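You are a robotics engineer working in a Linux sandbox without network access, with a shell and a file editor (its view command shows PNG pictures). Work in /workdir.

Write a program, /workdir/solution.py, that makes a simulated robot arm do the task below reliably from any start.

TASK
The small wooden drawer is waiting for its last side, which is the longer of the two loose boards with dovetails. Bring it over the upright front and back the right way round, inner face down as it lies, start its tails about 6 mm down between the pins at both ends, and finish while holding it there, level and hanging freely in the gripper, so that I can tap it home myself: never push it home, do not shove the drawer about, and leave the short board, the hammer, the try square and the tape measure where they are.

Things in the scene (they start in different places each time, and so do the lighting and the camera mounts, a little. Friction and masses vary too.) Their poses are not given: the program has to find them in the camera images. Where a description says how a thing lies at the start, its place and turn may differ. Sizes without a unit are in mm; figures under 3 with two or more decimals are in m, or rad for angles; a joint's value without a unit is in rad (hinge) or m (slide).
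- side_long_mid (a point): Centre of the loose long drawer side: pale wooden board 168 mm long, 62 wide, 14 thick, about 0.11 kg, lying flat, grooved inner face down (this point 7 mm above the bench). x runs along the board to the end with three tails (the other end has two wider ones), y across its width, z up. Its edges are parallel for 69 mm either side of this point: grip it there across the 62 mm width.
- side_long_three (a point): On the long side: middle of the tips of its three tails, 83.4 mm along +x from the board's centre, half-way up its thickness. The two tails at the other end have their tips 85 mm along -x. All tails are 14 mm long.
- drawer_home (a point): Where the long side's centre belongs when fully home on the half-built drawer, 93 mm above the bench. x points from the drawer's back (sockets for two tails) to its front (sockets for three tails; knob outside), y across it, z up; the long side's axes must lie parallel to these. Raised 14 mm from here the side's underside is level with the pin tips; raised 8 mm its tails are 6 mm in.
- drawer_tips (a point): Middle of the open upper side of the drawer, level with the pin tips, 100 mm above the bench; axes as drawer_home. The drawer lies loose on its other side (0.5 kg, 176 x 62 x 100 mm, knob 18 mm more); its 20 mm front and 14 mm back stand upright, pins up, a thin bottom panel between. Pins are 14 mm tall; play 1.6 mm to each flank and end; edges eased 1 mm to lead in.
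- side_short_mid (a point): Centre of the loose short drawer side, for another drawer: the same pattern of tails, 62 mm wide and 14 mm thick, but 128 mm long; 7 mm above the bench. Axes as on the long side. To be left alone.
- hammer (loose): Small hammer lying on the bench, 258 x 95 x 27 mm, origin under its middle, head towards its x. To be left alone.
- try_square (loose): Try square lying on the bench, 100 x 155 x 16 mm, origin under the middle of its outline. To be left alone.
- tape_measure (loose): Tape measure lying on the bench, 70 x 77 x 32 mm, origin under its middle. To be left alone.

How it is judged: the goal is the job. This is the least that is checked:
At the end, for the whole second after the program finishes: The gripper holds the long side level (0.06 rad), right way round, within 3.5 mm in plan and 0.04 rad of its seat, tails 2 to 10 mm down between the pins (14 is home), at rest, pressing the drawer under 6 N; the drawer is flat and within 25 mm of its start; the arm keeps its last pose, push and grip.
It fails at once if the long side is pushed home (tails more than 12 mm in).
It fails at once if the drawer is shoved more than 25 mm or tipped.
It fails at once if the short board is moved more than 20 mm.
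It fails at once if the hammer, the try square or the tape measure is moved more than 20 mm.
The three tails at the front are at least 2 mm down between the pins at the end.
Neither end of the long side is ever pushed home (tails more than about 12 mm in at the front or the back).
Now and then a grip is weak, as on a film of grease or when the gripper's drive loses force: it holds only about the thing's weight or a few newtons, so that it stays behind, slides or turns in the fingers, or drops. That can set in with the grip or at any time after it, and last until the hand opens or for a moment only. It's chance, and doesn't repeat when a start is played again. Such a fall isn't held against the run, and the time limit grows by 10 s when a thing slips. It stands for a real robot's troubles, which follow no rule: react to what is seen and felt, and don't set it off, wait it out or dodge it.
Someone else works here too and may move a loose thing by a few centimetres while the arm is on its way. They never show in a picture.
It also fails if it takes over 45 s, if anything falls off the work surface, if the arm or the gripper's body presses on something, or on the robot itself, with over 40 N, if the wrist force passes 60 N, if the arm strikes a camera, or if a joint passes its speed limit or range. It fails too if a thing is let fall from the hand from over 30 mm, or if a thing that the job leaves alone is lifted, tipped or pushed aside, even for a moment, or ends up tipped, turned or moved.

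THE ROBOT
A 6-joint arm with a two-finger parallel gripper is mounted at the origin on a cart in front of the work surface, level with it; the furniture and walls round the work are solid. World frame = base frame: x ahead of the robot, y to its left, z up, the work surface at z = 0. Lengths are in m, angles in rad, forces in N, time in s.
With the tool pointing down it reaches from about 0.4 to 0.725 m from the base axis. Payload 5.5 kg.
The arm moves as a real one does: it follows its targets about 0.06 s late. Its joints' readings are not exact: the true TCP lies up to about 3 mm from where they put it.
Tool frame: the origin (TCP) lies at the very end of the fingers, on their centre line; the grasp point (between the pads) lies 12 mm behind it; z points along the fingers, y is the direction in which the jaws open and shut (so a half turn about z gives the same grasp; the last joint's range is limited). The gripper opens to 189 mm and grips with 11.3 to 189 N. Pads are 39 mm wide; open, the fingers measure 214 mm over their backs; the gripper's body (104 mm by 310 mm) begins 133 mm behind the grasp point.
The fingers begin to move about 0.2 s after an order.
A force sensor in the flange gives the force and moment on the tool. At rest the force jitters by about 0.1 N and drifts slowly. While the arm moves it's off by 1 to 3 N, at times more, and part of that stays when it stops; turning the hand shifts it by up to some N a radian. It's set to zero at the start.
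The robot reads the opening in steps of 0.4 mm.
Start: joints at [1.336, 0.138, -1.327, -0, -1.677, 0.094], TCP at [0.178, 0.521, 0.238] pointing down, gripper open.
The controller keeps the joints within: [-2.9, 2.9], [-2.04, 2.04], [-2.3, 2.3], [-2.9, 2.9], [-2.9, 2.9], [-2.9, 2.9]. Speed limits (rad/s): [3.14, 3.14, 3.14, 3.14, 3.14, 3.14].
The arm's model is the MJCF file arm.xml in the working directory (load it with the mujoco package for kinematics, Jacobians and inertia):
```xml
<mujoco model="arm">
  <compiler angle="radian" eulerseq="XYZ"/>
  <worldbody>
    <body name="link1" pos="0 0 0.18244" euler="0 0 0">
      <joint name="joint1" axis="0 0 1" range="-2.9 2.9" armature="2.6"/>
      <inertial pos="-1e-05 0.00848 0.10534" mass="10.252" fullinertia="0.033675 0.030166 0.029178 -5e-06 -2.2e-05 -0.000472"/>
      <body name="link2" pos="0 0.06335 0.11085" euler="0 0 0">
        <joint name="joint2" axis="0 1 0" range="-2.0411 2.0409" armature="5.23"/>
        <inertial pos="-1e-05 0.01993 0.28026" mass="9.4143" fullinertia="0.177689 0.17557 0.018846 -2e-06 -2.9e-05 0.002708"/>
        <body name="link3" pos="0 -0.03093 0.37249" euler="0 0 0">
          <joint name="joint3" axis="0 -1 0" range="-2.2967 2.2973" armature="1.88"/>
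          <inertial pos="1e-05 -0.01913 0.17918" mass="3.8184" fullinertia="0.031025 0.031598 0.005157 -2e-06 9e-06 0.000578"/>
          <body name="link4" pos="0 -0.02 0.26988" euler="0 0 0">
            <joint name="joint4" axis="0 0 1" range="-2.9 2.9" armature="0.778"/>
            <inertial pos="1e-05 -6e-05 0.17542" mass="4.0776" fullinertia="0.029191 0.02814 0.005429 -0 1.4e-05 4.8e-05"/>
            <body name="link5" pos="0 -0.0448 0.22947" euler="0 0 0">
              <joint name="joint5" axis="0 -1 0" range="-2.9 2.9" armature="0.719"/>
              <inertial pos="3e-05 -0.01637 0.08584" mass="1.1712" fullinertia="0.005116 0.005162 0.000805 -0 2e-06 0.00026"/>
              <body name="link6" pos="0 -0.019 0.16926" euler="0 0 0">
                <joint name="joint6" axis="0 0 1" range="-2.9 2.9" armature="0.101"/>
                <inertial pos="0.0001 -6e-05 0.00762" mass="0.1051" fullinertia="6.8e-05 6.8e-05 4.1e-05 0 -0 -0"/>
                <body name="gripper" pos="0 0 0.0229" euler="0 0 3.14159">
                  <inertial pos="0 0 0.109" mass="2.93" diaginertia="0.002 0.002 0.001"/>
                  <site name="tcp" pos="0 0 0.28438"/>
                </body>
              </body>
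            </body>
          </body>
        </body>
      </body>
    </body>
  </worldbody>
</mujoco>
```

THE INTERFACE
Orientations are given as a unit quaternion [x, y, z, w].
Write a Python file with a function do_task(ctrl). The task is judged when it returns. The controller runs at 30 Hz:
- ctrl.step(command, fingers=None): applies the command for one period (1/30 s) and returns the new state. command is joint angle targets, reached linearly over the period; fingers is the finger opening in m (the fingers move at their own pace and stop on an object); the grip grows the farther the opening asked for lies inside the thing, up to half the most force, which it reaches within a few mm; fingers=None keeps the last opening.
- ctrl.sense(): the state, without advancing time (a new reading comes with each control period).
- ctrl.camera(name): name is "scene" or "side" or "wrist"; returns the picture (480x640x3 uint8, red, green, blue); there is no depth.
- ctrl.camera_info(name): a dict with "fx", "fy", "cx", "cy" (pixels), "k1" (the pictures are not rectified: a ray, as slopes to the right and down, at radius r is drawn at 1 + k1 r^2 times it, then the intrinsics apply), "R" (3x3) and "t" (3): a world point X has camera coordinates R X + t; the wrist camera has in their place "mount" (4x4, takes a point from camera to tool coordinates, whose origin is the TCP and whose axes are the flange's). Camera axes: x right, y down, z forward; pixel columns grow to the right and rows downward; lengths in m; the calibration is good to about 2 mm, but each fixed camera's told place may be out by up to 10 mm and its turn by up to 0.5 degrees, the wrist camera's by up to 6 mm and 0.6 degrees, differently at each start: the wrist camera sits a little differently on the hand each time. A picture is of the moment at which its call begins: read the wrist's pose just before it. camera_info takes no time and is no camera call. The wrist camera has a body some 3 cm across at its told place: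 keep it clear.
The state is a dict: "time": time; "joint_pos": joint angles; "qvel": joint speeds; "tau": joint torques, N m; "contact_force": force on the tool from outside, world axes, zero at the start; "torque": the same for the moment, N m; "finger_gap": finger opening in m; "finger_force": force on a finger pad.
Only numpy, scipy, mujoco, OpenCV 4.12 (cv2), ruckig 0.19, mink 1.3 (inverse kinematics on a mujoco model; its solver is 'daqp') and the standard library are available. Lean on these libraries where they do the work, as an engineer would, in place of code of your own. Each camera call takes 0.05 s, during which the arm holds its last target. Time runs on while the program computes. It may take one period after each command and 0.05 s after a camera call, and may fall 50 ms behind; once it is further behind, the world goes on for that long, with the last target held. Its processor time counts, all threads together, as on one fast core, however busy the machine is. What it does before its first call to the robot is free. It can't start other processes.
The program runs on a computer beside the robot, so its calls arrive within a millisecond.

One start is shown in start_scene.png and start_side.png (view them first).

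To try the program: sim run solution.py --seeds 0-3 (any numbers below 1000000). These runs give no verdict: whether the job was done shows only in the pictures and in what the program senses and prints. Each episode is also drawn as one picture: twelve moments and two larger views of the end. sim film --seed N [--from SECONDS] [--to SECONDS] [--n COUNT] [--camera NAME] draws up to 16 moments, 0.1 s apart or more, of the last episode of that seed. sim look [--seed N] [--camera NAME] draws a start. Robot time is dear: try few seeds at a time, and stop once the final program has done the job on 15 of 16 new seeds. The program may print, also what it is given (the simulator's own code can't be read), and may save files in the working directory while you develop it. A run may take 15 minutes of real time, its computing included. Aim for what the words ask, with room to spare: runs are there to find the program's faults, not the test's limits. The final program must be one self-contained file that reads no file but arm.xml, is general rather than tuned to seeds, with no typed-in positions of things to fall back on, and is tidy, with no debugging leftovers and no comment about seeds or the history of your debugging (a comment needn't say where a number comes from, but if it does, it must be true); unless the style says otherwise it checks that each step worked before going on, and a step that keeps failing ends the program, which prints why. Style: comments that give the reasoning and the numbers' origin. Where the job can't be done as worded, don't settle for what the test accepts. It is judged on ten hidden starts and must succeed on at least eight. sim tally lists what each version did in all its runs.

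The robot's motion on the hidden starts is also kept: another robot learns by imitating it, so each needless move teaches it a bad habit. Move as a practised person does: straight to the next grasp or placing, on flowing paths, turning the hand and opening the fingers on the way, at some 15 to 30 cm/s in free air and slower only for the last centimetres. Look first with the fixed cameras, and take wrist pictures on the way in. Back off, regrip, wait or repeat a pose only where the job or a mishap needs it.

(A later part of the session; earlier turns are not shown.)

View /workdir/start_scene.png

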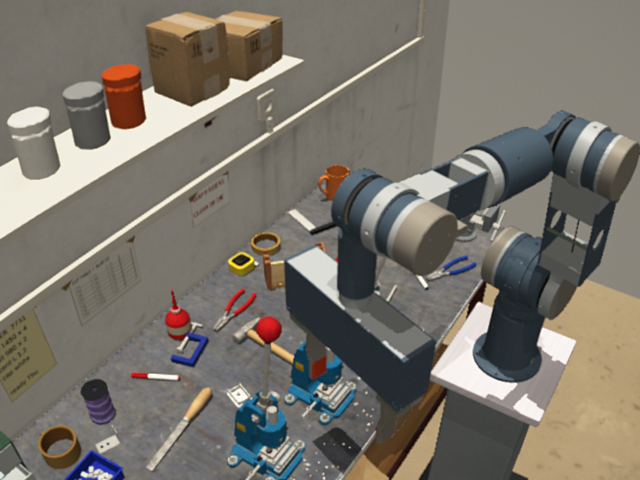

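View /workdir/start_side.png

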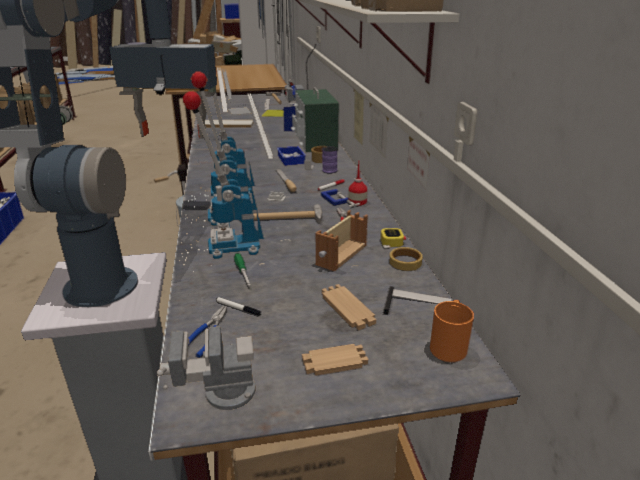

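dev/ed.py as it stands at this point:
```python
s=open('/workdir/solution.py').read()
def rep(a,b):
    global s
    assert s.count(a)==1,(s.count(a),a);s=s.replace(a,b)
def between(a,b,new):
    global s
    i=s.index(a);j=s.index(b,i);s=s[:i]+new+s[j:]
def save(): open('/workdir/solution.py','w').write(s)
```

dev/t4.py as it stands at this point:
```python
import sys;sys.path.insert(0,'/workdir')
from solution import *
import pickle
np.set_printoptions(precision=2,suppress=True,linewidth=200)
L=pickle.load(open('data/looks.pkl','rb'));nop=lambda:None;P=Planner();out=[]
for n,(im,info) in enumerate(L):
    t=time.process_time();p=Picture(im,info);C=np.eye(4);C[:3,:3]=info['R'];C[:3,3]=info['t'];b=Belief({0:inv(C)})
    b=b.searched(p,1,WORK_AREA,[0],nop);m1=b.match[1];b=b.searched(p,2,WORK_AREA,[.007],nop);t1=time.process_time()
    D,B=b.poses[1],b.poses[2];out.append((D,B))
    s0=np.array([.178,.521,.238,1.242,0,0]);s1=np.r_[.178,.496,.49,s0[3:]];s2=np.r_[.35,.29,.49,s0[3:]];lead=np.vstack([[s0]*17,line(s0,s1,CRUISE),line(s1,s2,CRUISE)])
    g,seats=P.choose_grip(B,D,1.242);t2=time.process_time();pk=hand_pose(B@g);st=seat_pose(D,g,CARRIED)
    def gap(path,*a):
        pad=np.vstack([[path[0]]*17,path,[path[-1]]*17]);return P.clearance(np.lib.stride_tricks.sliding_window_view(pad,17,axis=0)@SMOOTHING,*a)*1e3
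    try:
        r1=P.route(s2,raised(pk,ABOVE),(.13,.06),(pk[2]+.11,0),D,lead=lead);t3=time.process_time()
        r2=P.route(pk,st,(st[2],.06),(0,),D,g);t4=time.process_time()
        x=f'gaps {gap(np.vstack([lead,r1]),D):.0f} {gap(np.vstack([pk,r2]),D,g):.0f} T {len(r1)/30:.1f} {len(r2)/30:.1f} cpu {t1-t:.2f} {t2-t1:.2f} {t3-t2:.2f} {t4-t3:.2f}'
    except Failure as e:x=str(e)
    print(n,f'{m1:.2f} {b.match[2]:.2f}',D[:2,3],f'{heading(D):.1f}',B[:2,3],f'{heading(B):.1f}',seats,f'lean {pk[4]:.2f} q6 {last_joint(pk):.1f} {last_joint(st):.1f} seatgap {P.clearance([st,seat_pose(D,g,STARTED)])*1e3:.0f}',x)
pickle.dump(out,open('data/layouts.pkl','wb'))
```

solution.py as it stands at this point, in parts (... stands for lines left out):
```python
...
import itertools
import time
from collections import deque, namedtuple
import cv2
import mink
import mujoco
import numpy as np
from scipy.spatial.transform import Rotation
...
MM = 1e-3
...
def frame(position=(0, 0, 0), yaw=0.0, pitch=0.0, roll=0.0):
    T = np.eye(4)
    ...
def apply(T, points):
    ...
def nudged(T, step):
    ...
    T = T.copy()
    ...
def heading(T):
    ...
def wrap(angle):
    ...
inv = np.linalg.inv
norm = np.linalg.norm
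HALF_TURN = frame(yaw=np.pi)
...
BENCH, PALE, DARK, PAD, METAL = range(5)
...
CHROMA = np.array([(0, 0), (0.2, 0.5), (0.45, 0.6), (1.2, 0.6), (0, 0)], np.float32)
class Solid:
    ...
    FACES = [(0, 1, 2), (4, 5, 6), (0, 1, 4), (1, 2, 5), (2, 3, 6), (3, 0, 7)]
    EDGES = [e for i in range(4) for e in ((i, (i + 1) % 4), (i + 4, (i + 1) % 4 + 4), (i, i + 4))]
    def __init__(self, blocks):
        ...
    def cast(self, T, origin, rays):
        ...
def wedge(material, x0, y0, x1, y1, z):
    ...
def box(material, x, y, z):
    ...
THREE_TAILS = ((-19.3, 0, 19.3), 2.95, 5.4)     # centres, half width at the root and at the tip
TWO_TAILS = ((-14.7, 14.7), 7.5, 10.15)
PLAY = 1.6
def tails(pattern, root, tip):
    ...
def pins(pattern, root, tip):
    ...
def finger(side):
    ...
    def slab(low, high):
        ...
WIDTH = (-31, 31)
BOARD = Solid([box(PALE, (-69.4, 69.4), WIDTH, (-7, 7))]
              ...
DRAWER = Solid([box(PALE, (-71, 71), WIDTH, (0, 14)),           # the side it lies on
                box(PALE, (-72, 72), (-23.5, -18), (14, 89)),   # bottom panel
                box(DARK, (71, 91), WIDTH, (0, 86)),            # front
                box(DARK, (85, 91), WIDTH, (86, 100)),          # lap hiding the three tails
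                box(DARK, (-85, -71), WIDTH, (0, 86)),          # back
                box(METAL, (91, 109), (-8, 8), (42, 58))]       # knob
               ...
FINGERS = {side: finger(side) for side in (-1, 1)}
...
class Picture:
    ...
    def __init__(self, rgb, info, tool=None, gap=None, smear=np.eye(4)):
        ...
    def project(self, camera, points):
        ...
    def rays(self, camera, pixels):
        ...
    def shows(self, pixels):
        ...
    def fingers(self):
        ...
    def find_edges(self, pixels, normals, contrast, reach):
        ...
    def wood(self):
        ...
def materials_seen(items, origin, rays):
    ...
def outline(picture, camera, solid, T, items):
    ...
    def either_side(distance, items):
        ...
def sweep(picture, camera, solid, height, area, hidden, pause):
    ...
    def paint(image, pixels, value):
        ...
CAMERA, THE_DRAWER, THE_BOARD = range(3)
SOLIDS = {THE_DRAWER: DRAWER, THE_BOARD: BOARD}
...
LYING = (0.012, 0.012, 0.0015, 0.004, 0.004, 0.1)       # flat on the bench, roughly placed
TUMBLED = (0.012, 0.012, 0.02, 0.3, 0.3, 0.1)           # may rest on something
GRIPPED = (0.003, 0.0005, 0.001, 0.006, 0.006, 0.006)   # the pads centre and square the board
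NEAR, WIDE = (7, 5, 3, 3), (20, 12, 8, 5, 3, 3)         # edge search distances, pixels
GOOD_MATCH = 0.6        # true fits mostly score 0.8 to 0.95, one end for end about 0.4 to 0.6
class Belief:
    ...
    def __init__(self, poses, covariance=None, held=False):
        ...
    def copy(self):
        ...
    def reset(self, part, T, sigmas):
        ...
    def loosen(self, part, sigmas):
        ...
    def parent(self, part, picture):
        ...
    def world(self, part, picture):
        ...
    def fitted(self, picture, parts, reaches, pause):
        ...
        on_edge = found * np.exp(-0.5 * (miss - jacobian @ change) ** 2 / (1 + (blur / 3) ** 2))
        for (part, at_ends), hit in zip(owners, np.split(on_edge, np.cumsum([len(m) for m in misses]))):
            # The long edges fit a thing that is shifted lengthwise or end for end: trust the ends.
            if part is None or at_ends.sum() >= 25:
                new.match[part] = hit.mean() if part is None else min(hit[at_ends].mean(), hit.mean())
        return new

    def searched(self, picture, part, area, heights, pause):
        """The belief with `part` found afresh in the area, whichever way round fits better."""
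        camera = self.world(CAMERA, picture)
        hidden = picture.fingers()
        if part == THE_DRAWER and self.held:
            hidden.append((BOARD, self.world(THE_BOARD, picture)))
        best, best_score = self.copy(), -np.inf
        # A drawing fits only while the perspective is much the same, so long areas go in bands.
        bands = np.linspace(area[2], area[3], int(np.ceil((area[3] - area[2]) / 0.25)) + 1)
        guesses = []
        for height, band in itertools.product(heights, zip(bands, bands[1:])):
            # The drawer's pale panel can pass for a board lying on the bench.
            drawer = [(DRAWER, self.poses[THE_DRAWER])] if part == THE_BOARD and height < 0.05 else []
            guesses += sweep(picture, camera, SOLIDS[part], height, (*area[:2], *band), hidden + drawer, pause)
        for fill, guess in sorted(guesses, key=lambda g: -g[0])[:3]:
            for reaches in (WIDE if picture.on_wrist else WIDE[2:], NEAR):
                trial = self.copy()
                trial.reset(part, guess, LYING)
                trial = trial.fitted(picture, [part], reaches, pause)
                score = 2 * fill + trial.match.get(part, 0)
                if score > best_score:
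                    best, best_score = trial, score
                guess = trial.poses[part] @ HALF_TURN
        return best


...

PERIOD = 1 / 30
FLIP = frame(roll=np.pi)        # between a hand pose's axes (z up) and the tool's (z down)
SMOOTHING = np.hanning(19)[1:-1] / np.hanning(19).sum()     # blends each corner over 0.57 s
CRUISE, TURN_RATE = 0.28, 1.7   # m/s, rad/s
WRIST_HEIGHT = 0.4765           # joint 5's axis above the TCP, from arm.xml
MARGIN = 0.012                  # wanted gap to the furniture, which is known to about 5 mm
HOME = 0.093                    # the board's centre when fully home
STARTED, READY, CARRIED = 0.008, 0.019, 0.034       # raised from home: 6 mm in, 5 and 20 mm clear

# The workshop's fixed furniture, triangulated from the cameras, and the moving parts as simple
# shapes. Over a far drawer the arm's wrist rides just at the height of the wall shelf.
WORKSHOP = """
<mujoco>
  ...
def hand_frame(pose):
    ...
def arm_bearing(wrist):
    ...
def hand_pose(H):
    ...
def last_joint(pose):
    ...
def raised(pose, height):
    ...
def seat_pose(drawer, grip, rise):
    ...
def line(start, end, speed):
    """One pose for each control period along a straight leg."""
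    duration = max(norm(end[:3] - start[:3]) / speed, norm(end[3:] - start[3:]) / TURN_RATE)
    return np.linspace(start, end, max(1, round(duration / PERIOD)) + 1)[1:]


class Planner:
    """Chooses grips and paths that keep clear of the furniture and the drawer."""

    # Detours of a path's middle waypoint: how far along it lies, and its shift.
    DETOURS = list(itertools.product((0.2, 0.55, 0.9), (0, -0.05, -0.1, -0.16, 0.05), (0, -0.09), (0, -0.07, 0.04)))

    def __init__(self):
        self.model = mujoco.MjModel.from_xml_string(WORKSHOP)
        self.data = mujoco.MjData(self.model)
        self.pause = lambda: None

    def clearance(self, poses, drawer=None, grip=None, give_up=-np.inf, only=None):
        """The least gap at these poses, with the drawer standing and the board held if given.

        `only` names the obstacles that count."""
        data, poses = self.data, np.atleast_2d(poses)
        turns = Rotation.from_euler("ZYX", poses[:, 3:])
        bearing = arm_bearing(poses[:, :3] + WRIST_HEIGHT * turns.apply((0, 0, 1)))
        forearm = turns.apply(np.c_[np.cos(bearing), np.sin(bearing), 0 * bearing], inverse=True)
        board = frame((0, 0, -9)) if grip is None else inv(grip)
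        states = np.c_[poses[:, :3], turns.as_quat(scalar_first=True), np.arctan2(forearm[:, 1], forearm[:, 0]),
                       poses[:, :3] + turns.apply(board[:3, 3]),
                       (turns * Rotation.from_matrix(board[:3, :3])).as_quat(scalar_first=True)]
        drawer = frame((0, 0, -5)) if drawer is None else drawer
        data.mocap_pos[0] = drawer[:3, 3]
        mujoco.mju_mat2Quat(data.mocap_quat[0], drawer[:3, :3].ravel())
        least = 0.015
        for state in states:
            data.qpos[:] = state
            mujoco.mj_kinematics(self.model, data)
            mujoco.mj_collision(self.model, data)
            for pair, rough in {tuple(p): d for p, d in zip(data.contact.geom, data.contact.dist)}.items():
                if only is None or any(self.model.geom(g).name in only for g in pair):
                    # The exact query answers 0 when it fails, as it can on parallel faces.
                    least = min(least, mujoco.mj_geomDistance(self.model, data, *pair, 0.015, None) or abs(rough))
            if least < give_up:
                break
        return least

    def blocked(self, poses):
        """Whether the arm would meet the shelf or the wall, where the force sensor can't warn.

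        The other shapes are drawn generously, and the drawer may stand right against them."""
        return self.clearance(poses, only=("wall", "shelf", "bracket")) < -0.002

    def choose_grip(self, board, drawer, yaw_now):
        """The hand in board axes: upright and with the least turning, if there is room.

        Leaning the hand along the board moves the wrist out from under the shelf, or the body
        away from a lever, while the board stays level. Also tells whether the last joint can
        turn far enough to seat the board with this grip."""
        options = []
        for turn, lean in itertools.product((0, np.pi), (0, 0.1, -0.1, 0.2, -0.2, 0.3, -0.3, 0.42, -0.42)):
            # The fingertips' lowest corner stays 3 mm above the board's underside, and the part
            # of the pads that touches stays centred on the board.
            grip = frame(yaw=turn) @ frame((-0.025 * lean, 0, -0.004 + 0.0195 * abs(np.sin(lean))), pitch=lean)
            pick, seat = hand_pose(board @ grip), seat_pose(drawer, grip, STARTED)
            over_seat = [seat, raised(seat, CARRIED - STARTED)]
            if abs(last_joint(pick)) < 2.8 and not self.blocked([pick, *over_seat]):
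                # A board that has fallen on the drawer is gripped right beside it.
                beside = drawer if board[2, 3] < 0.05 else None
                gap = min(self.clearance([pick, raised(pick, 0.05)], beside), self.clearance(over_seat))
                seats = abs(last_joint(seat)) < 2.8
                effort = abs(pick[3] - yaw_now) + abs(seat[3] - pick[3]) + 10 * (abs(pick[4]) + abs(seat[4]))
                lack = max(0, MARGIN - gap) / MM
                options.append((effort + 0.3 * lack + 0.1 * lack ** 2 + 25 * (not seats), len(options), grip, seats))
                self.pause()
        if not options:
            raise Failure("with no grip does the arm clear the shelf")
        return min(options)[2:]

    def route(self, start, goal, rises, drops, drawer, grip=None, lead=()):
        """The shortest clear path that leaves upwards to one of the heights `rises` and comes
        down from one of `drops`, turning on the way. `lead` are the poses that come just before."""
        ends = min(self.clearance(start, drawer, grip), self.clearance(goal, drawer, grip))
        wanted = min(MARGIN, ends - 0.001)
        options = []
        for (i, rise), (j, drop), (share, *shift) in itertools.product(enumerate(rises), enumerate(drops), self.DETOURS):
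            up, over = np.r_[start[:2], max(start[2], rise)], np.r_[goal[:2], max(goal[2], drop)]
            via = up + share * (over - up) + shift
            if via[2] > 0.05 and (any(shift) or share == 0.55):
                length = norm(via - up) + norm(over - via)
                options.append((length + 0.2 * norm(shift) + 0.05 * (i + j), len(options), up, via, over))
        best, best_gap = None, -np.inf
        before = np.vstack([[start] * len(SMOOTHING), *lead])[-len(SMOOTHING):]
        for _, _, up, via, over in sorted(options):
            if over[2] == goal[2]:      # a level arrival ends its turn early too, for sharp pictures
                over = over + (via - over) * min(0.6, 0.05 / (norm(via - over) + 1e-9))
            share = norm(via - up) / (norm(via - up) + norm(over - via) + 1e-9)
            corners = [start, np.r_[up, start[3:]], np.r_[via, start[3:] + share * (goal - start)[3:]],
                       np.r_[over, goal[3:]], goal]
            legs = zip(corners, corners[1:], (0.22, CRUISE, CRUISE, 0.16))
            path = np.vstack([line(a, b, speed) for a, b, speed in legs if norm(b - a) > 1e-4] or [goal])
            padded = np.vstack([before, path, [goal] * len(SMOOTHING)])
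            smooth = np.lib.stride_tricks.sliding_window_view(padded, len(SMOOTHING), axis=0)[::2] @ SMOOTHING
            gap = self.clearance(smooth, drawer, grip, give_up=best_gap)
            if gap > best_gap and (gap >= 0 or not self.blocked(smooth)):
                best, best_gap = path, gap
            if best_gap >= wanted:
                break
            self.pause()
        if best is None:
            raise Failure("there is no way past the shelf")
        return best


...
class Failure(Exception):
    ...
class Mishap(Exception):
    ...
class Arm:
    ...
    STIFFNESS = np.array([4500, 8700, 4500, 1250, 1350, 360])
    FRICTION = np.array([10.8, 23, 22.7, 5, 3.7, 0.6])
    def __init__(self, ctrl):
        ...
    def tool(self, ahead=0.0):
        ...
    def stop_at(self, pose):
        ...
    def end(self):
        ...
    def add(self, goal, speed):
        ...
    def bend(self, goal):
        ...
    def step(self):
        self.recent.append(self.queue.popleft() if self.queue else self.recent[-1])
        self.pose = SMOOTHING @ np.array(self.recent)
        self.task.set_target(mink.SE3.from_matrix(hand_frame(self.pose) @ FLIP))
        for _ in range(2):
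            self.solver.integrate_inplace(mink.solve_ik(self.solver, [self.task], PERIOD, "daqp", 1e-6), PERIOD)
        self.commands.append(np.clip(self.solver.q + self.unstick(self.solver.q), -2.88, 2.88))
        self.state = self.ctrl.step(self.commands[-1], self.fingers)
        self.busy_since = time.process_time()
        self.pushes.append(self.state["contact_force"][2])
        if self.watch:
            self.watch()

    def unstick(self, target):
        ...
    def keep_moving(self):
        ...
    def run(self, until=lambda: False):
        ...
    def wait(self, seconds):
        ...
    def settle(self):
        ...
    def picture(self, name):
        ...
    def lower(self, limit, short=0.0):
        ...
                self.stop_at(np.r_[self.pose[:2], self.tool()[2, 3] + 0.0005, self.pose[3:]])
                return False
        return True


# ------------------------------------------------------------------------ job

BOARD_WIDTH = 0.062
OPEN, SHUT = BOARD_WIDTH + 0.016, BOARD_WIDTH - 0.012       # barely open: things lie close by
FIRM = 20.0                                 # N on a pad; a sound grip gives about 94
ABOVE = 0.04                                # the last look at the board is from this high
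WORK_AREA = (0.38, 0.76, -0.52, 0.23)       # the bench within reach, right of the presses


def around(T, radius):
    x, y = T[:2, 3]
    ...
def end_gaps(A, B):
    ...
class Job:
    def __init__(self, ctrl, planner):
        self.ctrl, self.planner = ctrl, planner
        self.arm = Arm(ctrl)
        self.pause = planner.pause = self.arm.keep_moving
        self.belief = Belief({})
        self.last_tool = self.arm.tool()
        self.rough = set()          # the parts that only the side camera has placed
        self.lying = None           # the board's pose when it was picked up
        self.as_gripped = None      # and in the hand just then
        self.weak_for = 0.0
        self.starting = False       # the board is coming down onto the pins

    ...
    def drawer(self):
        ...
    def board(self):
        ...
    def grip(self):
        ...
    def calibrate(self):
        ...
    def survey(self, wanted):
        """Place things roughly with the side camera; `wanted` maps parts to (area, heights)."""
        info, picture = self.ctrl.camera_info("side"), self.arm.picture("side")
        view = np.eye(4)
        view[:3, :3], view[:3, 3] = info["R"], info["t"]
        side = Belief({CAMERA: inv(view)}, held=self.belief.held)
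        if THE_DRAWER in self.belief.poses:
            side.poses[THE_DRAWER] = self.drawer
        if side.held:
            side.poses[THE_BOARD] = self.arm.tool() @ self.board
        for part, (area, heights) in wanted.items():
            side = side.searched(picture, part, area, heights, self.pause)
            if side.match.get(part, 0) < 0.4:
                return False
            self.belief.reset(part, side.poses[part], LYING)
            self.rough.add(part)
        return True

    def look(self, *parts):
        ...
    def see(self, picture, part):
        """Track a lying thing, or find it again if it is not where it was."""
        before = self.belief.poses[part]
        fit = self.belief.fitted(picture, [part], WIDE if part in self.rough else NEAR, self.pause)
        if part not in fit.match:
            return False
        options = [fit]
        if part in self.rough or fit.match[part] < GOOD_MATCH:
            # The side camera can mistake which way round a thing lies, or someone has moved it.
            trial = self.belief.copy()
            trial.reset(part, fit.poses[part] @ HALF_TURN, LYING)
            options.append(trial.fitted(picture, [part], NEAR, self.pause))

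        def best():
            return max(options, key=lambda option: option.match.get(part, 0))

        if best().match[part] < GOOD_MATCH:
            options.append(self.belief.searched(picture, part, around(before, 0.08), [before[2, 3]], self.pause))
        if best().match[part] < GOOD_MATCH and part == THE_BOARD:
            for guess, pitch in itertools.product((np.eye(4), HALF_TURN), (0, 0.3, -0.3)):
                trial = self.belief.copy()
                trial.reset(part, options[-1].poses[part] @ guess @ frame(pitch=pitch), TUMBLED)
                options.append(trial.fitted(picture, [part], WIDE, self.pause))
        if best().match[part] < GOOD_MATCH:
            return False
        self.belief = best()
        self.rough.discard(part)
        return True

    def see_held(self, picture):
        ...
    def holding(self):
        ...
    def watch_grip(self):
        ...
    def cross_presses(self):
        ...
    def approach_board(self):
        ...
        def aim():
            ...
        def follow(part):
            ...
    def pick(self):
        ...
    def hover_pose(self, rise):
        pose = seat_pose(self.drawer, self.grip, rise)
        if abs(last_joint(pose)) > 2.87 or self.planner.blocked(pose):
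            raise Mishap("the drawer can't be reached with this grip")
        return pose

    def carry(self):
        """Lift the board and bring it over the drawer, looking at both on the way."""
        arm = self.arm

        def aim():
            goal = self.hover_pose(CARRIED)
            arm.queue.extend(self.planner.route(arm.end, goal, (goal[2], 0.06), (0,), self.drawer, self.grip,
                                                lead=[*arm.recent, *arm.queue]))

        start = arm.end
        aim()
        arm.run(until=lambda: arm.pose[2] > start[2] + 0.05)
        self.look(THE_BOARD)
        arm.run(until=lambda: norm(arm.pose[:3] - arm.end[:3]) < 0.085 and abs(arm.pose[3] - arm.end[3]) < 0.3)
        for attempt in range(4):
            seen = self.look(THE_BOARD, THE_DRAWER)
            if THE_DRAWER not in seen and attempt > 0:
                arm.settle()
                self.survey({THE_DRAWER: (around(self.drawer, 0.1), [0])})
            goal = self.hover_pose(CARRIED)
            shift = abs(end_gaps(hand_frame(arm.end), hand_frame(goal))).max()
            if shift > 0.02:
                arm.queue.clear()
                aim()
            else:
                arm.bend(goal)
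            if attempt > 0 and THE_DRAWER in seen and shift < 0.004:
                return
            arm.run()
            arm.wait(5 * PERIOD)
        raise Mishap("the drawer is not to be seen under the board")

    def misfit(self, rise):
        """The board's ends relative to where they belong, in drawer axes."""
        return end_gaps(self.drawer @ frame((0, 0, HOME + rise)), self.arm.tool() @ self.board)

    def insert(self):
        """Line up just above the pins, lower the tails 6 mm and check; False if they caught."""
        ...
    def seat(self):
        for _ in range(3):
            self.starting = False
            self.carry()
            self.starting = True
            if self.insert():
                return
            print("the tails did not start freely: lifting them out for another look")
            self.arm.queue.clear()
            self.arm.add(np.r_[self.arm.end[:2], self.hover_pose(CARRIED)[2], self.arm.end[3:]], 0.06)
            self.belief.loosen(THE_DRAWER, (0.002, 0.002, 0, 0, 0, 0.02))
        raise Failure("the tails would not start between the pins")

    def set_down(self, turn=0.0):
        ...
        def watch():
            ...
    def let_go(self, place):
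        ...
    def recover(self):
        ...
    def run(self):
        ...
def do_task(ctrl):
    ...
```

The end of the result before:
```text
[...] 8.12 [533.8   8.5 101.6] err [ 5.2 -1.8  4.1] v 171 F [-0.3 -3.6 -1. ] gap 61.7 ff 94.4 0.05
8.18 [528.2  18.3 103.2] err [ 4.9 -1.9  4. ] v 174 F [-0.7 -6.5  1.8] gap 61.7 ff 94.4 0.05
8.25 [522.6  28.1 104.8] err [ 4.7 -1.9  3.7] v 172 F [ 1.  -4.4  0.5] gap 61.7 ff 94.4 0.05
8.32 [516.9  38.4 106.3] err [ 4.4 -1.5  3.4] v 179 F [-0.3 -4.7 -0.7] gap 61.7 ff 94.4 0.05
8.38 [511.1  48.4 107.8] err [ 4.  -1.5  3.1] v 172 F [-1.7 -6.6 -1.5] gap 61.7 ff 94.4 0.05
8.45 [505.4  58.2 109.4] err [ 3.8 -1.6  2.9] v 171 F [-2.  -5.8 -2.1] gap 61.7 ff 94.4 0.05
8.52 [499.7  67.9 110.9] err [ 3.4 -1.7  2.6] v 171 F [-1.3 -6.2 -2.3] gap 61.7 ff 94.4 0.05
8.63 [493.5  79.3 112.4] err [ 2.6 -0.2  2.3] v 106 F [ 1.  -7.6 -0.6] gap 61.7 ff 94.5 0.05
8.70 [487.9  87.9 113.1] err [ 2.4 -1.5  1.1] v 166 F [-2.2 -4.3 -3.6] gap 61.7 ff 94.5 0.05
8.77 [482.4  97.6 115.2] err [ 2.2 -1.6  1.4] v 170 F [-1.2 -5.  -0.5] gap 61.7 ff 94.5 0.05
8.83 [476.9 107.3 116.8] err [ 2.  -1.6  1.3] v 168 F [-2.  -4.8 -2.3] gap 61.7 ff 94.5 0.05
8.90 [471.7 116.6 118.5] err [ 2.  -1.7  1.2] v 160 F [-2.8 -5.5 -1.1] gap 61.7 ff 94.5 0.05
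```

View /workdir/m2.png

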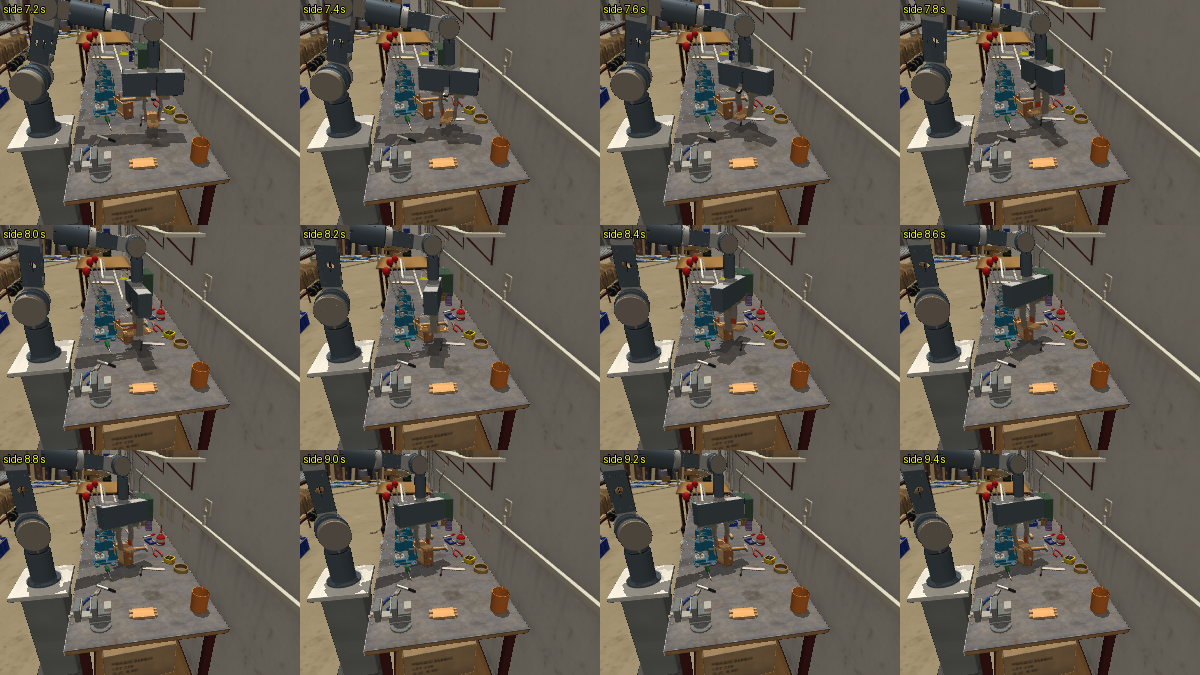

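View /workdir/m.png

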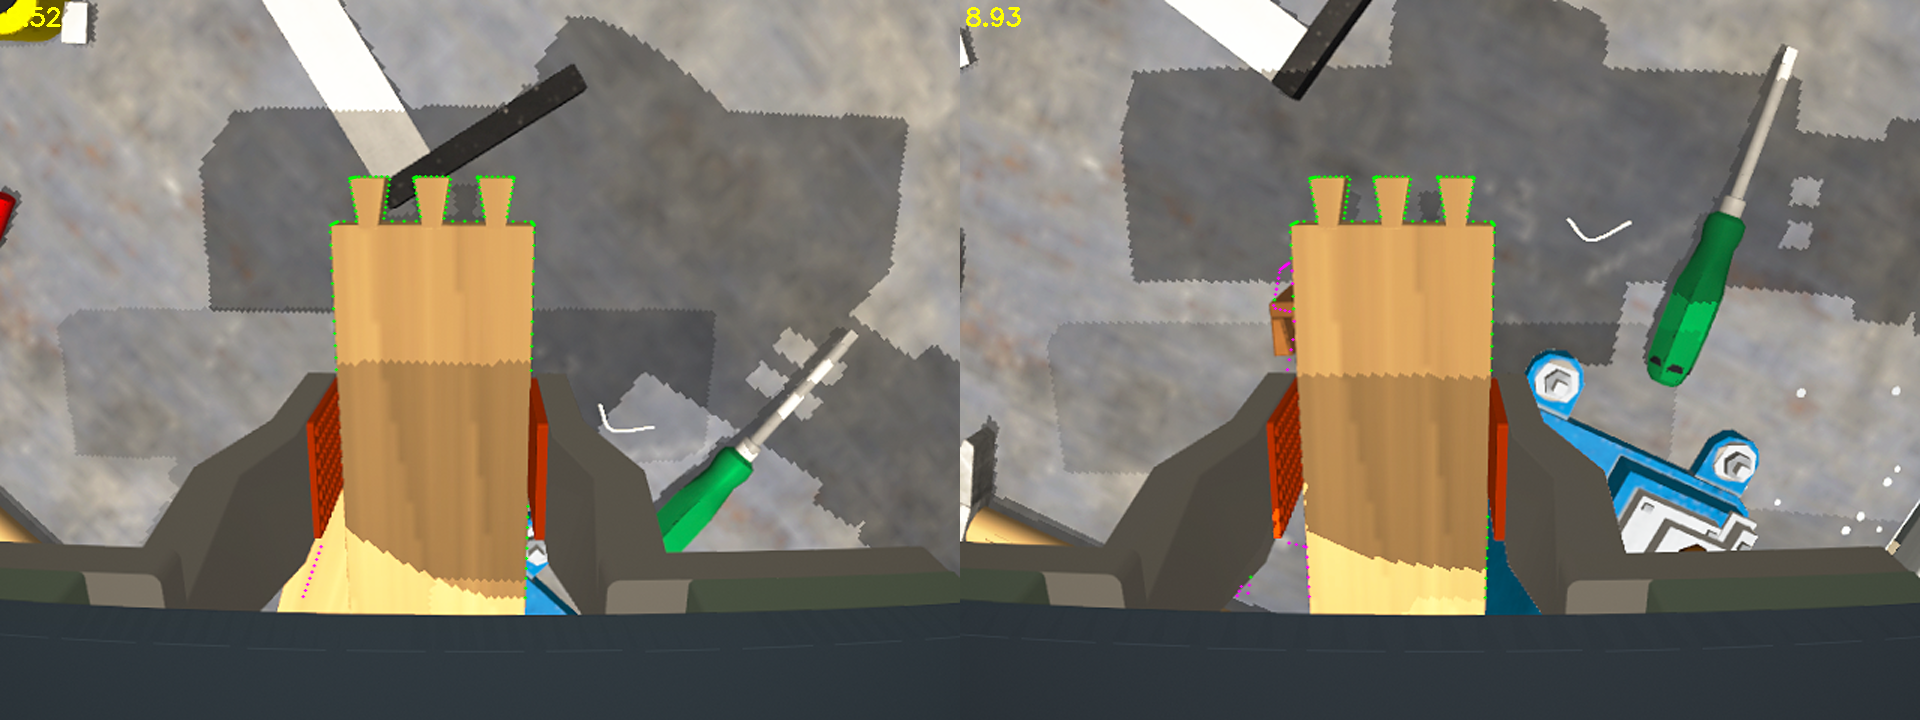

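```bash
cd /workdir/dev; python - <<'E'
from ed import *
between("    def clearance(self, poses","        turns = Rotation.from_euler",'''    def gaps(self, poses, drawer=None, grip=None, shut=False):
        """Yields (pose, pair of shapes, gap) wherever a gap is under 15 mm, with the drawer
        standing and the board held if they are given."""
        model, data, poses = self.model, self.data, np.atleast_2d(poses)
        half_opening = (BOARD_WIDTH if shut or grip is not None else OPEN) / 2
        model.geom("fingertips").size[1] = half_opening + 0.014
        model.geom("fingers").size[1] = half_opening + 0.031
''')
between("        least = 0.015\n","    def choose_grip",'''        for pose, state in zip(poses, states):
            data.qpos[:] = state
            mujoco.mj_kinematics(model, data)
            mujoco.mj_collision(model, data)
            for pair, rough in {tuple(p): d for p, d in zip(data.contact.geom, data.contact.dist)}.items():
                # The exact query answers 0 when it fails, as it can on parallel faces.
                yield pose, pair, mujoco.mj_geomDistance(model, data, *pair, 0.015, None) or abs(rough)

    def clearance(self, poses, drawer=None, shut=False):
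        return min((gap for _, _, gap in self.gaps(poses, drawer, shut=shut)), default=MARGIN)

''')
rep('''            over_seat = [seat, raised(seat, CARRIED - STARTED)]
            if abs(last_joint(pick)) < 2.8 and not self.blocked([pick, *over_seat]):
                # A board that has fallen on the drawer is gripped right beside it.
                beside = drawer if board[2, 3] < 0.05 else None
                gap = min(self.clearance([pick, raised(pick, 0.05)], beside), self.clearance(over_seat))
''','''            # A board that has fallen on the drawer has to be gripped right beside it.
            gap = min(self.clearance([pick, raised(pick, 0.05)], drawer if board[2, 3] < 0.05 else None),
                      self.clearance([seat, raised(seat, CARRIED - STARTED)], shut=True))
            if abs(last_joint(pick)) < 2.8 and gap > TOUCHING:
''')
rep("                self.pause()\n        if not options","            self.pause()\n        if not options")
rep("with no grip does the arm clear the shelf","no grip leaves the arm room at both the board and the drawer")
rep("HOME = 0.093 ","TOUCHING = -0.002               # the shapes below are drawn about this much too large\nHOME = 0.093 ")
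rep("self.planner.blocked(pose):","self.planner.clearance(pose, shut=True) < TOUCHING:")
rep('''        ends = min(self.clearance(start, drawer, grip), self.clearance(goal, drawer, grip))
        wanted = min(MARGIN, ends - 0.001)
''','''        tight = [(pose, pair, MARGIN + 0.001 - gap) for pose, pair, gap in self.gaps([start, goal], drawer, grip)]

        def room(poses, give_up):
            """The least gap on the way. A gap that is tight at an end is excused near that end."""
            least = MARGIN
            for pose, pair, gap in self.gaps(poses, drawer, grip):
                excuses = [lack * np.clip(2 - norm(pose[:2] - end[:2]) / 0.02, 0, 1) for end, p, lack in tight if p == pair]
                least = min(least, gap + max([0, *excuses]))
                if least <= give_up:
                    break
            return least

''')
rep("best, best_gap = None, -np.inf\n        before","best, best_gap = None, 0.003\n        before")
rep('''            gap = self.clearance(smooth, drawer, grip, give_up=best_gap)
            if gap > best_gap and (gap >= 0 or not self.blocked(smooth)):
                best, best_gap = path, gap
            if best_gap >= wanted:''','''            gap = room(smooth, best_gap)
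            if gap > best_gap:
                best, best_gap = path, gap
            if best_gap >= MARGIN:''')
rep("there is no way past the shelf","there is no clear way past the furniture")
rep('''BOARD_WIDTH = 0.062
OPEN, SHUT = BOARD_WIDTH + 0.016, BOARD_WIDTH - 0.012       # barely open: things lie close by
''','')
rep("HOME = 0.093 ",'''BOARD_WIDTH = 0.062
OPEN, SHUT = BOARD_WIDTH + 0.016, BOARD_WIDTH - 0.012       # barely open: things lie close by
HOME = 0.093 ''')
# a drawer that has been seen close up keeps its sense
rep('''    def searched(self, picture, part, area, heights, pause):
        """The belief with `part` found afresh in the area, whichever way round fits better."""''','''    def searched(self, picture, part, area, heights, pause, facing=None):
        """The belief with `part` found afresh in the area, whichever way round fits better,
        unless it is known to face roughly along the heading `facing`."""''')
rep("                if score > best_score:","                if score > best_score and (facing is None or np.cos(heading(guess) - facing) > 0):")
rep("side.searched(picture, part, area, heights, self.pause)","side.searched(picture, part, area, heights, self.pause, self.facing.get(part))")
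rep("        self.lying = None ","        self.facing = {}            # the drawer's heading, once the wrist camera has confirmed it\n        self.lying = None ")
rep("        if part in self.rough or fit.match[part] < GOOD_MATCH:\n            # The side camera can mistake which way round a thing lies, or someone has moved it.","        if part not in self.facing and (part in self.rough or fit.match[part] < GOOD_MATCH):\n            # The side camera can mistake which way round a thing lies.")
rep('''        if best().match[part] < GOOD_MATCH:
            options.append(self.belief.searched(picture, part, around(before, 0.08), [before[2, 3]], self.pause))
        if best().match[part] < GOOD_MATCH and part == THE_BOARD:
''','''        if best().match[part] < GOOD_MATCH:         # someone may have moved it
            options.append(self.belief.searched(picture, part, around(before, 0.08), [before[2, 3]],
                                                self.pause, self.facing.get(part)))
        if best().match[part] < GOOD_MATCH and part == THE_BOARD:       # or it fell and lies askew
''')
rep("        self.rough.discard(part)\n","        self.rough.discard(part)\n        if part == THE_DRAWER:\n            self.facing[part] = heading(self.drawer)\n")
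between("        start = arm.end\n        aim()","    def misfit",'''        lifting = self.hover_pose(CARRIED)[2] - arm.end[2] > 0.05
        start = arm.end
        aim()
        if lifting:
            arm.run(until=lambda: arm.pose[2] > start[2] + 0.05)
            self.look(THE_BOARD)
        arm.run(until=lambda: norm(arm.pose[:3] - arm.end[:3]) < 0.085 and abs(arm.pose[3] - arm.end[3]) < 0.3)
        # The board may hide the drawer in these pictures; the one before the tails start decides.
        for turn in range(3):
            self.look(THE_BOARD, THE_DRAWER)
            goal = self.hover_pose(CARRIED)
            shift = abs(end_gaps(hand_frame(arm.end), hand_frame(goal))).max()
            if shift > 0.02:
                arm.queue.clear()
                aim()
            else:
                arm.bend(goal)
            if turn > 0 and shift < 0.005:
                return
            arm.run()
            arm.wait(6 * PERIOD)

    def look_past_board(self):
        """Lift the board clear and a little aside, and measure the drawer afresh."""
        arm = self.arm
        arm.queue.clear()
        above = np.r_[arm.end[:2], self.hover_pose(CARRIED)[2], arm.end[3:]]
        arm.add(above, 0.06)
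        arm.settle()
        aside = max((above + np.r_[side * 0.05 * self.drawer[:3, 1], 0, 0, 0] for side in (1, -1)),
                    key=lambda pose: self.planner.clearance(pose, shut=True) - 0.01 * pose[0])
        arm.add(aside, 0.15)
        arm.settle()
        self.belief.loosen(THE_DRAWER, (0.003, 0.003, 0, 0, 0, 0.03))
        if THE_DRAWER not in self.look(THE_BOARD, THE_DRAWER):
            self.survey({THE_DRAWER: (around(self.drawer, 0.1), [0])})

''')
between("            print(\"the tails did not","        raise Failure(\"the tails",'''            print("the tails did not start freely: lifting them out for another look")
            self.look_past_board()
''')
save()
E
cd ..; python - <<'E'
s=open('dev/t4.py').read()
s=s.replace("return P.clearance(np.lib.stride_tricks.sliding_window_view(pad,17,axis=0)@SMOOTHING,*a)*1e3","return min([(round(g*1e3),'/'.join(P.model.geom(i).name or str(i) for i in pr)) for _,pr,g in P.gaps(np.lib.stride_tricks.sliding_window_view(pad,17,axis=0)@SMOOTHING,*a)]+[(15,'')])").replace("D):.0f}","D)}").replace("D,g):.0f}","D,g)}")
open('dev/t4.py','w').write(s)
E
python dev/t4.py | grep -v "gaps (1[2-5], '[^']*') (1[2-5]"
cat > dev/t6.py <<'E'
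import sys;sys.path.insert(0,'/workdir')
from solution import *
import pickle,collections
np.set_printoptions(precision=2,suppress=True,linewidth=200)
Ls=pickle.load(open('data/layouts.pkl','rb'));P=Planner();rng=np.random.default_rng(0);C=collections.Counter();cpu=[]
s0=np.array([.178,.521,.238,1.242,0,0]);s1=np.r_[.178,.496,.49,s0[3:]];s2=np.r_[.35,.29,.49,s0[3:]];lead=np.vstack([[s0]*17,line(s0,s1,CRUISE),line(s1,s2,CRUISE)])
for n in range(500):
    D=frame(Ls[rng.integers(60)][0][:3,3]+np.r_[rng.normal(0,.008,2),0],rng.uniform(-3.14,3.14));B=frame(Ls[rng.integers(60)][1][:3,3]+np.r_[rng.normal(0,.012,2),0],rng.uniform(-3.14,3.14))
    if norm((D-B)[:2,3])<.18: continue
    C['n']+=1;st='grip'
    try:
        g,seats=P.choose_grip(B,D,1.242);C['noseat']+=not seats;pk=hand_pose(B@g);se=seat_pose(D,g,CARRIED);st='r1';C['lean%.2f'%abs(pk[4])]+=1
        t=time.process_time();r1=P.route(s2,raised(pk,ABOVE),(.13,.06),(pk[2]+.11,0),D,lead=lead);st='r2';t1=time.process_time();r2=P.route(pk,se,(se[2],.06),(0,),D,g);cpu.append((t1-t,time.process_time()-t1))
        m=max(abs(last_joint(p)) for p in np.vstack([r1,r2]))
        if m>2.86 and seats:C['q6']+=1
    except Failure as e: C[st]+=1;print(st,D[:2,3],round(heading(D),1),B[:2,3],round(heading(B),1))
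print(C,np.percentile(cpu,[50,90,97,100],axis=0))
E
python dev/t6.py
```

```text
13 0.80 0.55 [0.62 0.1 ] 2.4 [ 0.41 -0.3 ] 0.7 True lean 0.10 q6 -1.1 -2.1 seatgap 13 gaps (15, '') (3, 'anvil/24') T 3.0 2.3 cpu 0.62 0.01 0.01 0.01
14 0.85 0.95 [ 0.56 -0.11] -1.5 [ 0.61 -0.27] -2.5 True lean -0.42 q6 -1.2 -2.0 seatgap 12 gaps (7, '14/fingers') (11, '14/fingers') T 3.0 1.4 cpu 0.65 0.01 0.01 0.01
16 0.92 0.92 [0.61 0.12] -1.6 [ 0.57 -0.32] 0.2 True lean -0.42 q6 -0.8 2.1 seatgap 6 gaps (15, '') (6, '22/shelf') T 3.1 2.2 cpu 0.73 0.01 0.01 0.01
24 0.68 0.96 [0.49 0.1 ] -0.8 [ 0.64 -0.13] -3.1 True lean 0.00 q6 -0.1 -2.0 seatgap 12 gaps (13, '22/shelf') (5, 'press_column/24') T 2.6 1.9 cpu 0.76 0.01 0.08 0.03
33 0.96 0.99 [ 0.56 -0.02] -1.6 [ 0.44 -0.32] 1.2 True lean 0.00 q6 -1.7 1.6 seatgap 12 gaps (15, '') (6, 'anvil/24') T 3.0 2.5 cpu 0.71 0.01 0.01 0.01
37 0.66 0.92 [0.46 0.13] -1.1 [ 0.62 -0.2 ] 2.3 True lean 0.00 q6 -2.5 1.5 seatgap 5 gaps (15, '') (-3, 'press_column/24') T 2.7 2.6 cpu 0.80 0.01 0.08 0.06
41 0.90 0.79 [0.57 0.13] 0.9 [ 0.43 -0.33] 2.5 True lean 0.10 q6 0.0 2.5 seatgap 12 gaps (10, 'anvil/fingers') (11, 'anvil/fingers') T 3.1 2.4 cpu 0.61 0.01 0.01 0.01
grip [0.44 0.07] 1.0 [ 0.65 -0.28] -2.6
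grip [ 0.65 -0.02] 1.6 [ 0.64 -0.28] 2.7
grip [0.66 0.07] 1.6 [ 0.56 -0.33] 1.8
r2 [0.45 0.15] -0.4 [ 0.51 -0.23] -0.3
grip [ 0.56 -0.01] 3.0 [ 0.4  -0.34] -0.3
r2 [0.61 0.11] 1.4 [ 0.42 -0.34] -2.2
r2 [0.51 0.14] -2.6 [ 0.71 -0.13] -2.1
Counter({'n': 473, 'lean0.00': 372, 'lean0.10': 45, 'lean0.20': 28, 'lean0.42': 14, 'lean0.30': 10, 'q6': 6, 'noseat': 4, 'grip': 4, 'r2': 3}) [[0.01 0.01]
 [0.01 0.01]
 [0.08 0.06]
 [0.26 0.23]]
```

```bash
cd /workdir/dev; python - <<'E'
from ed import *
rep("        for turn, lean in itertools.product((0, np.pi), (0, 0.1, -0.1, 0.2, -0.2, 0.3, -0.3, 0.42, -0.42)):","        for turn, lean in itertools.product((0, np.pi), self.LEANS):")
rep('''    # Detours of''','''    LEANS = (0, 0.1, -0.1, 0.2, -0.2, 0.3, -0.3, 0.42, -0.42, 0.55, -0.55)
    # Detours of''')
rep('''            self.solver.integrate_inplace(mink.solve_ik(self.solver, [self.task], PERIOD, "daqp", 1e-6), PERIOD)
''','''            # No limits here: at the end of its range the last joint should just turn no further.
            speeds = mink.solve_ik(self.solver, [self.task], PERIOD, "daqp", 1e-6, limits=[])
            self.solver.integrate_inplace(speeds, PERIOD)
''')
save()
E
cd ..; python dev/t6.py | tail -9
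cat > go.sh <<'E'
f=dev/run_$1.py; cat solution.py dev/tail.py $2 > $f; sim run $f --seeds $1 | sed 's/np.float64//g'
E
mk(){ cat > dev/$1.py <<E
_T=[None]
def _hook(s,f):
    if not s.log: return f
    st=s.log[-1][2];p=s.refs[-1] if s.refs else None
    if _T[0] is None and st['finger_force']>50 and ($2): _T[0]=st['time'];print('DROP',st['time'])
    return 0.07 if _T[0] and st['time']<_T[0]+.15 else f
E
}
mk h1 "p[2]>0.11"; mk h2 "p[1]>-0.06 and p[2]<0.116"
sh go.sh 137 > o1.txt & sh go.sh 3 dev/h1.py > o2.txt & sh go.sh 5 dev/h2.py > o3.txt; wait; cat o1.txt o2.txt o3.txt
```

```text
r2 [0.45 0.15] -0.4 [ 0.51 -0.23] -0.3
grip [ 0.56 -0.01] 3.0 [ 0.4  -0.34] -0.3
r2 [0.61 0.11] 1.4 [ 0.42 -0.34] -2.2
r2 [0.51 0.14] -2.6 [ 0.71 -0.13] -2.1
Counter({'n': 473, 'lean0.00': 372, 'lean0.10': 45, 'lean0.20': 28, 'lean0.42': 11, 'lean0.30': 10, 'lean0.55': 6, 'q6': 6, 'noseat': 4, 'r2': 3, 'grip': 1}) [[0.01 0.01]
 [0.01 0.01]
 [0.08 0.07]
 [0.26 0.26]]
seed 137: ran (12.05 s)
  peaks (forces smoothed over 0.04 s; joint_speed as a share of its limit): {'wrist_N': 8.9, 'joint_speed': 0.65}; upsets: ['side_long was moved 26 mm at 3.9 s']
  printed:
     2.87 (1,)->[1] m=[0.95] tcp[411.3 181.3 390.6] D[  455.2   145.3    -0.6 -1117.8     0.9     1.2] Fz -0.7 ff 0
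     4.25 (2,)->[2] m=[0.98] tcp[547.8 -70.1 153.2] B[ 639.4 -193.6    6.7 2274.4    1.1    1.2] Fz -2.2 ff 0
     4.80 (2,)->[2] m=[0.98] tcp[ 607.7 -159.8   71. ] B[ 639.7 -193.6    7.1 2273.5    0.2    1.9] Fz 0.6 ff 0
     5.92 (2,)->[2] m=[0.94] tcp[ 639.7 -193.7    3.2] G[ 0.  -0.  -4.3 -0.2  3.2 -0.8] Fz 1.3 ff 97
     6.60 (2,)->[2] m=[0.95] tcp[ 637.  -188.3   50.2] G[ 0.  -0.  -4.4 -0.   4.8 -1.5] Fz 0.2 ff 94
     8.45 (2, 1)->[2, 1] m=[0.98] tcp[523.5 103.5 152. ] D[  456.    145.6    -0.6 -1116.2     0.7     1.2] G[-0.2  0.1 -3.7  0.3  3.5 -1.6] mis[63.3 67.9 55.5 71.8 16.7 55.2] Fz -1.6 ff 94
     8.87 (2, 1)->[2, 1] m=[0.93] tcp[476.5 136.5 135.3] D[  456.1   145.6    -0.4 -1119.1     1.8     0.6] G[-0.2  0.1 -3.  -0.   2.5 -2.4] mis[17.  14.5 37.7 17.  14.1 37.7] Fz -1.5 ff 94
     9.42 (2, 1)->[2, 1] m=[0.96] tcp[456.4 146.  117.1] D[  456.2   145.2    -0.4 -1118.8     4.2     0.4] G[-0.2  0.2 -2.3 -0.4  2.6 -3.3] mis[-0.9  0.3 19.  -0.9  0.2 18.6] Fz -1.0 ff 94
    10.70 (2, 1)->[2, 1] m=[0.92] tcp[456.5 145.   98.3] D[  456.4   145.2    -0.5 -1118.8     4.5     0.3] G[-0.2  0.2 -1.6 -0.6  2.8 -4. ] mis[-0.1 -0.1 -0.5 -0.1 -0.1 -0.6] Fz -0.9 ff 95
    Holding the side with its tails 6.5 mm in at the front and 6.6 mm at the back.
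    data/r_97026.pkl end 10.7 stalls [] pics 11
seed 137 drawn, picture: /workdir/pics/film_16_137.png
1 run
seed 3: ran (16.18 s)
  peaks (forces smoothed over 0.04 s; joint_speed as a share of its limit): {'wrist_N': 18.43, 'joint_speed': 0.56}; upsets: ['side_long was moved 25 mm at 4.2 s']
  printed:
     3.17 (1,)->[1] m=[0.95] tcp[389.9  78.4 368.1] D[ 552.    54.6   -1.  1516.1    0.5    1.4] Fz -0.9 ff 0
     4.52 (2,)->[2] m=[0.9] tcp[ 445.4 -233.4  180.8] B[ 450.8 -325.3    6.  2499.7   -0.3    0.1] Fz 2.4 ff 0
     5.13 (2,)->[2] m=[0.96] tcp[ 466.2 -342.8   97.2] B[ 451.3 -325.3    7.4 2500.    -1.5   -0.4] Fz 0.9 ff 0
     6.25 (2,)->[2] m=[0.94] tcp[ 451.4 -325.2    3.4] G[   0.4   -0.    -4.1 3140.6   -1.6   -0.8] Fz 0.2 ff 96
     6.80 (2,)->[2] m=[0.94] tcp[ 449.9 -324.5   42.6] G[   0.3   -0.1   -4.  3140.6   -1.8   -1.7] Fz -3.7 ff 14
    DROP 7.15
    7.4 s: the board has left the fingers
     8.82 (2,)->[2] m=[0.9] tcp[ 490.3 -179.4  121.7] B[ 460.3 -265.    14.5 2458.4  -11.3 -254. ] Fz -0.5 ff 0
     9.70 (2,)->[2] m=[0.88] tcp[ 460.8 -265.9   89.2] B[ 460.6 -264.3   15.  2460.9   -1.6 -251.5] Fz 0.2 ff 0
    10.82 (2,)->[2] m=[0.92] tcp[ 458.8 -262.3   15.7] G[   2.7    0.     0.5 3141.5   97.1   -2. ] Fz 0.2 ff 96
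    11.37 (2,)->[2] m=[0.9] tcp[ 458.8 -261.9   56.9] G[   2.7   -0.     0.6 3141.    95.6   -3.2] Fz -2.4 ff 95
    12.62 (2, 1)->[2] m=[0.95] tcp[528.2 -29.5 129. ] D[ 553.2   55.    -1.2 1515.8    0.3   -0.4] G[   2.7   -0.     0.6 3140.8   98.3   -3.5] mis[-89.2  31.1  28.5 -87.6   8.6  28.6] Fz -0.9 ff 94
    13.00 (2, 1)->[2, 1] m=[0.95] tcp[547.8  37.9 128.6] D[ 553.2   54.5   -0.9 1517.5   -0.    -0.4] G[   2.6   -0.     0.8 3140.4   98.9   -4.2] mis[-19.5   4.6  27.6 -19.5   4.3  27.8] Fz -1.6 ff 94
    13.55 (2, 1)->[2, 1] m=[0.96] tcp[554.3  57.7 120.8] D[ 553.4   54.4   -1.1 1518.1    0.3   -1.7] G[   2.6   -0.1    0.9 3140.4   99.8   -4.1] mis[ 0.7 -0.8 20.   0.7 -0.8 20. ] Fz -2.1 ff 94
    14.83 (2, 1)->[2, 1] m=[0.91] tcp[553.4  57.2 100.8] D[ 553.5   54.5   -1.3 1517.3    0.9   -1.8] G[   2.6   -0.1    0.9 3140.3   98.8   -4.3] mis[-0.   0.2  0.4 -0.   0.1  0.1] Fz -1.6 ff 94
    Holding the side with its tails 5.6 mm in at the front and 5.9 mm at the back.
    data/r_82464.pkl end 14.8 stalls [] pics 17
seed 3 drawn, picture: /workdir/pics/film_15_3.png
1 run
seed 5: ran (17.07 s)
  peaks (forces smoothed over 0.04 s; joint_speed as a share of its limit): {'wrist_N': 8.17, 'joint_speed': 0.62}
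  printed:
     3.27 (1,)->[1] m=[0.92] tcp[399.3  65.3 348.8] D[634.9  11.7  -1.2 727.8  -0.1  -1.5] Fz 1.6 ff 0
     4.38 (2,)->[2] m=[0.97] tcp[ 451.3 -181.3  188.8] B[  479.1  -299.9     6.5 -1453.2     1.3    -0.3] Fz 0.6 ff 0
     5.10 (2,)->[2] m=[0.95] tcp[ 478.9 -298.8   88. ] B[  479.6  -299.6     7.1 -1452.5    -2.8    -1.5] Fz -0.8 ff 0
     6.22 (2,)->[2] m=[0.93] tcp[ 480.  -302.1    5.2] G[   2.     0.    -2.  3140.9   97.7   -1.3] Fz 1.2 ff 97
     6.77 (2,)->[2] m=[0.94] tcp[ 478.1 -301.8   44.4] G[   2.     0.    -1.9 3140.7   96.3   -2.2] Fz -3.8 ff 95
     9.35 (2, 1)->[2] m=[0.94] tcp[585.2 -45.5 124.9] D[635.8  12.4  -0.9 727.6  -1.4  -1.5] G[   1.9   -0.    -1.9 3140.8   95.6   -3. ] mis[-83.4  18.9  27.1 -72.3 -39.8  26.5] Fz -1.2 ff 55
     9.80 (2, 1)->[2, 1] m=[0.99] tcp[623.2  -1.8 125.4] D[636.1  11.6  -1.  728.   -1.   -0.4] G[   1.8   -0.1   -1.7 3140.8   95.6   -3.4] mis[-20.2  -1.   27.5 -20.2  -1.8  26.8] Fz -1.3 ff 55
    10.35 (2, 1)->[2, 1] m=[0.97] tcp[638.9  13.3 118.8] D[636.   11.5  -1.2 729.1  -1.8   0.6] G[   1.8   -0.1   -1.7 3140.9   96.6   -3.6] mis[ 1.8 -0.4 20.7  1.8 -0.4 20.7] Fz 0.0 ff 55
    DROP 10.35
    10.7 s: the board has left the fingers
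    11.95 (2,)->[2] m=[0.84] tcp[637.3  12.5 105.4] B[634.9  12.4  96.2 727.1  -0.5  -1.1] Fz -0.2 ff 0
    12.23 (2,)->[2] m=[0.87] tcp[636.9  12.2 107.4] B[635.1  12.5  96.1 727.3  -0.9  -1.7] Fz -0.0 ff 0
    13.35 (2,)->[2] m=[0.86] tcp[638.9  16.1  96. ] G[    4.9    -0.      0.2 -3141.4   200.     -2.8] Fz -0.2 ff 96
    13.35 (2, 1)->[2, 1] m=[0.96] tcp[638.9  16.1  96. ] D[636.1  11.9  -0.7 727.1  -1.    1.3] G[   5.    -0.     0.4 3141.1  199.1   -5.2] mis[ 0.   1.4 -4.7  0.   1.5 -4.9] Fz -0.8 ff 95
    13.88 (2, 1)->[2, 1] m=[0.9] tcp[638.4  16.  115.1] D[635.2  12.5  -0.5 727.4  -1.1   0.9] G[   5.     0.     0.5 3140.3  198.5   -8. ] mis[-0.2  0.5 14.1 -0.2  0.5 14.1] Fz -0.9 ff 94
    14.43 (2, 1)->[2, 1] m=[0.97] tcp[639.5  15.5 120.5] D[635.   12.6  -0.6 727.8  -1.1   1.1] G[   5.     0.     0.5 3139.9  198.4  -11. ] mis[ 0.4 -0.7 19.5  0.4 -0.6 19.4] Fz -1.9 ff 94
    15.72 (2, 1)->[2, 1] m=[0.96] tcp[638.8  15.8 101. ] D[635.1  12.6  -0.6 728.3  -1.    1.5] G[   5.     0.     0.6 3139.5  198.3  -13.7] mis[-0.  -0.   0.1 -0.   0.1  0. ] Fz -1.7 ff 94
    Holding the side with its tails 5.9 mm in at the front and 6.0 mm at the back.
    data/r_36954.pkl end 15.7 stalls [((13.4), (0.13))] pics 18
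seed 5 drawn, picture: /workdir/pics/film_17_5.png
1 run
```

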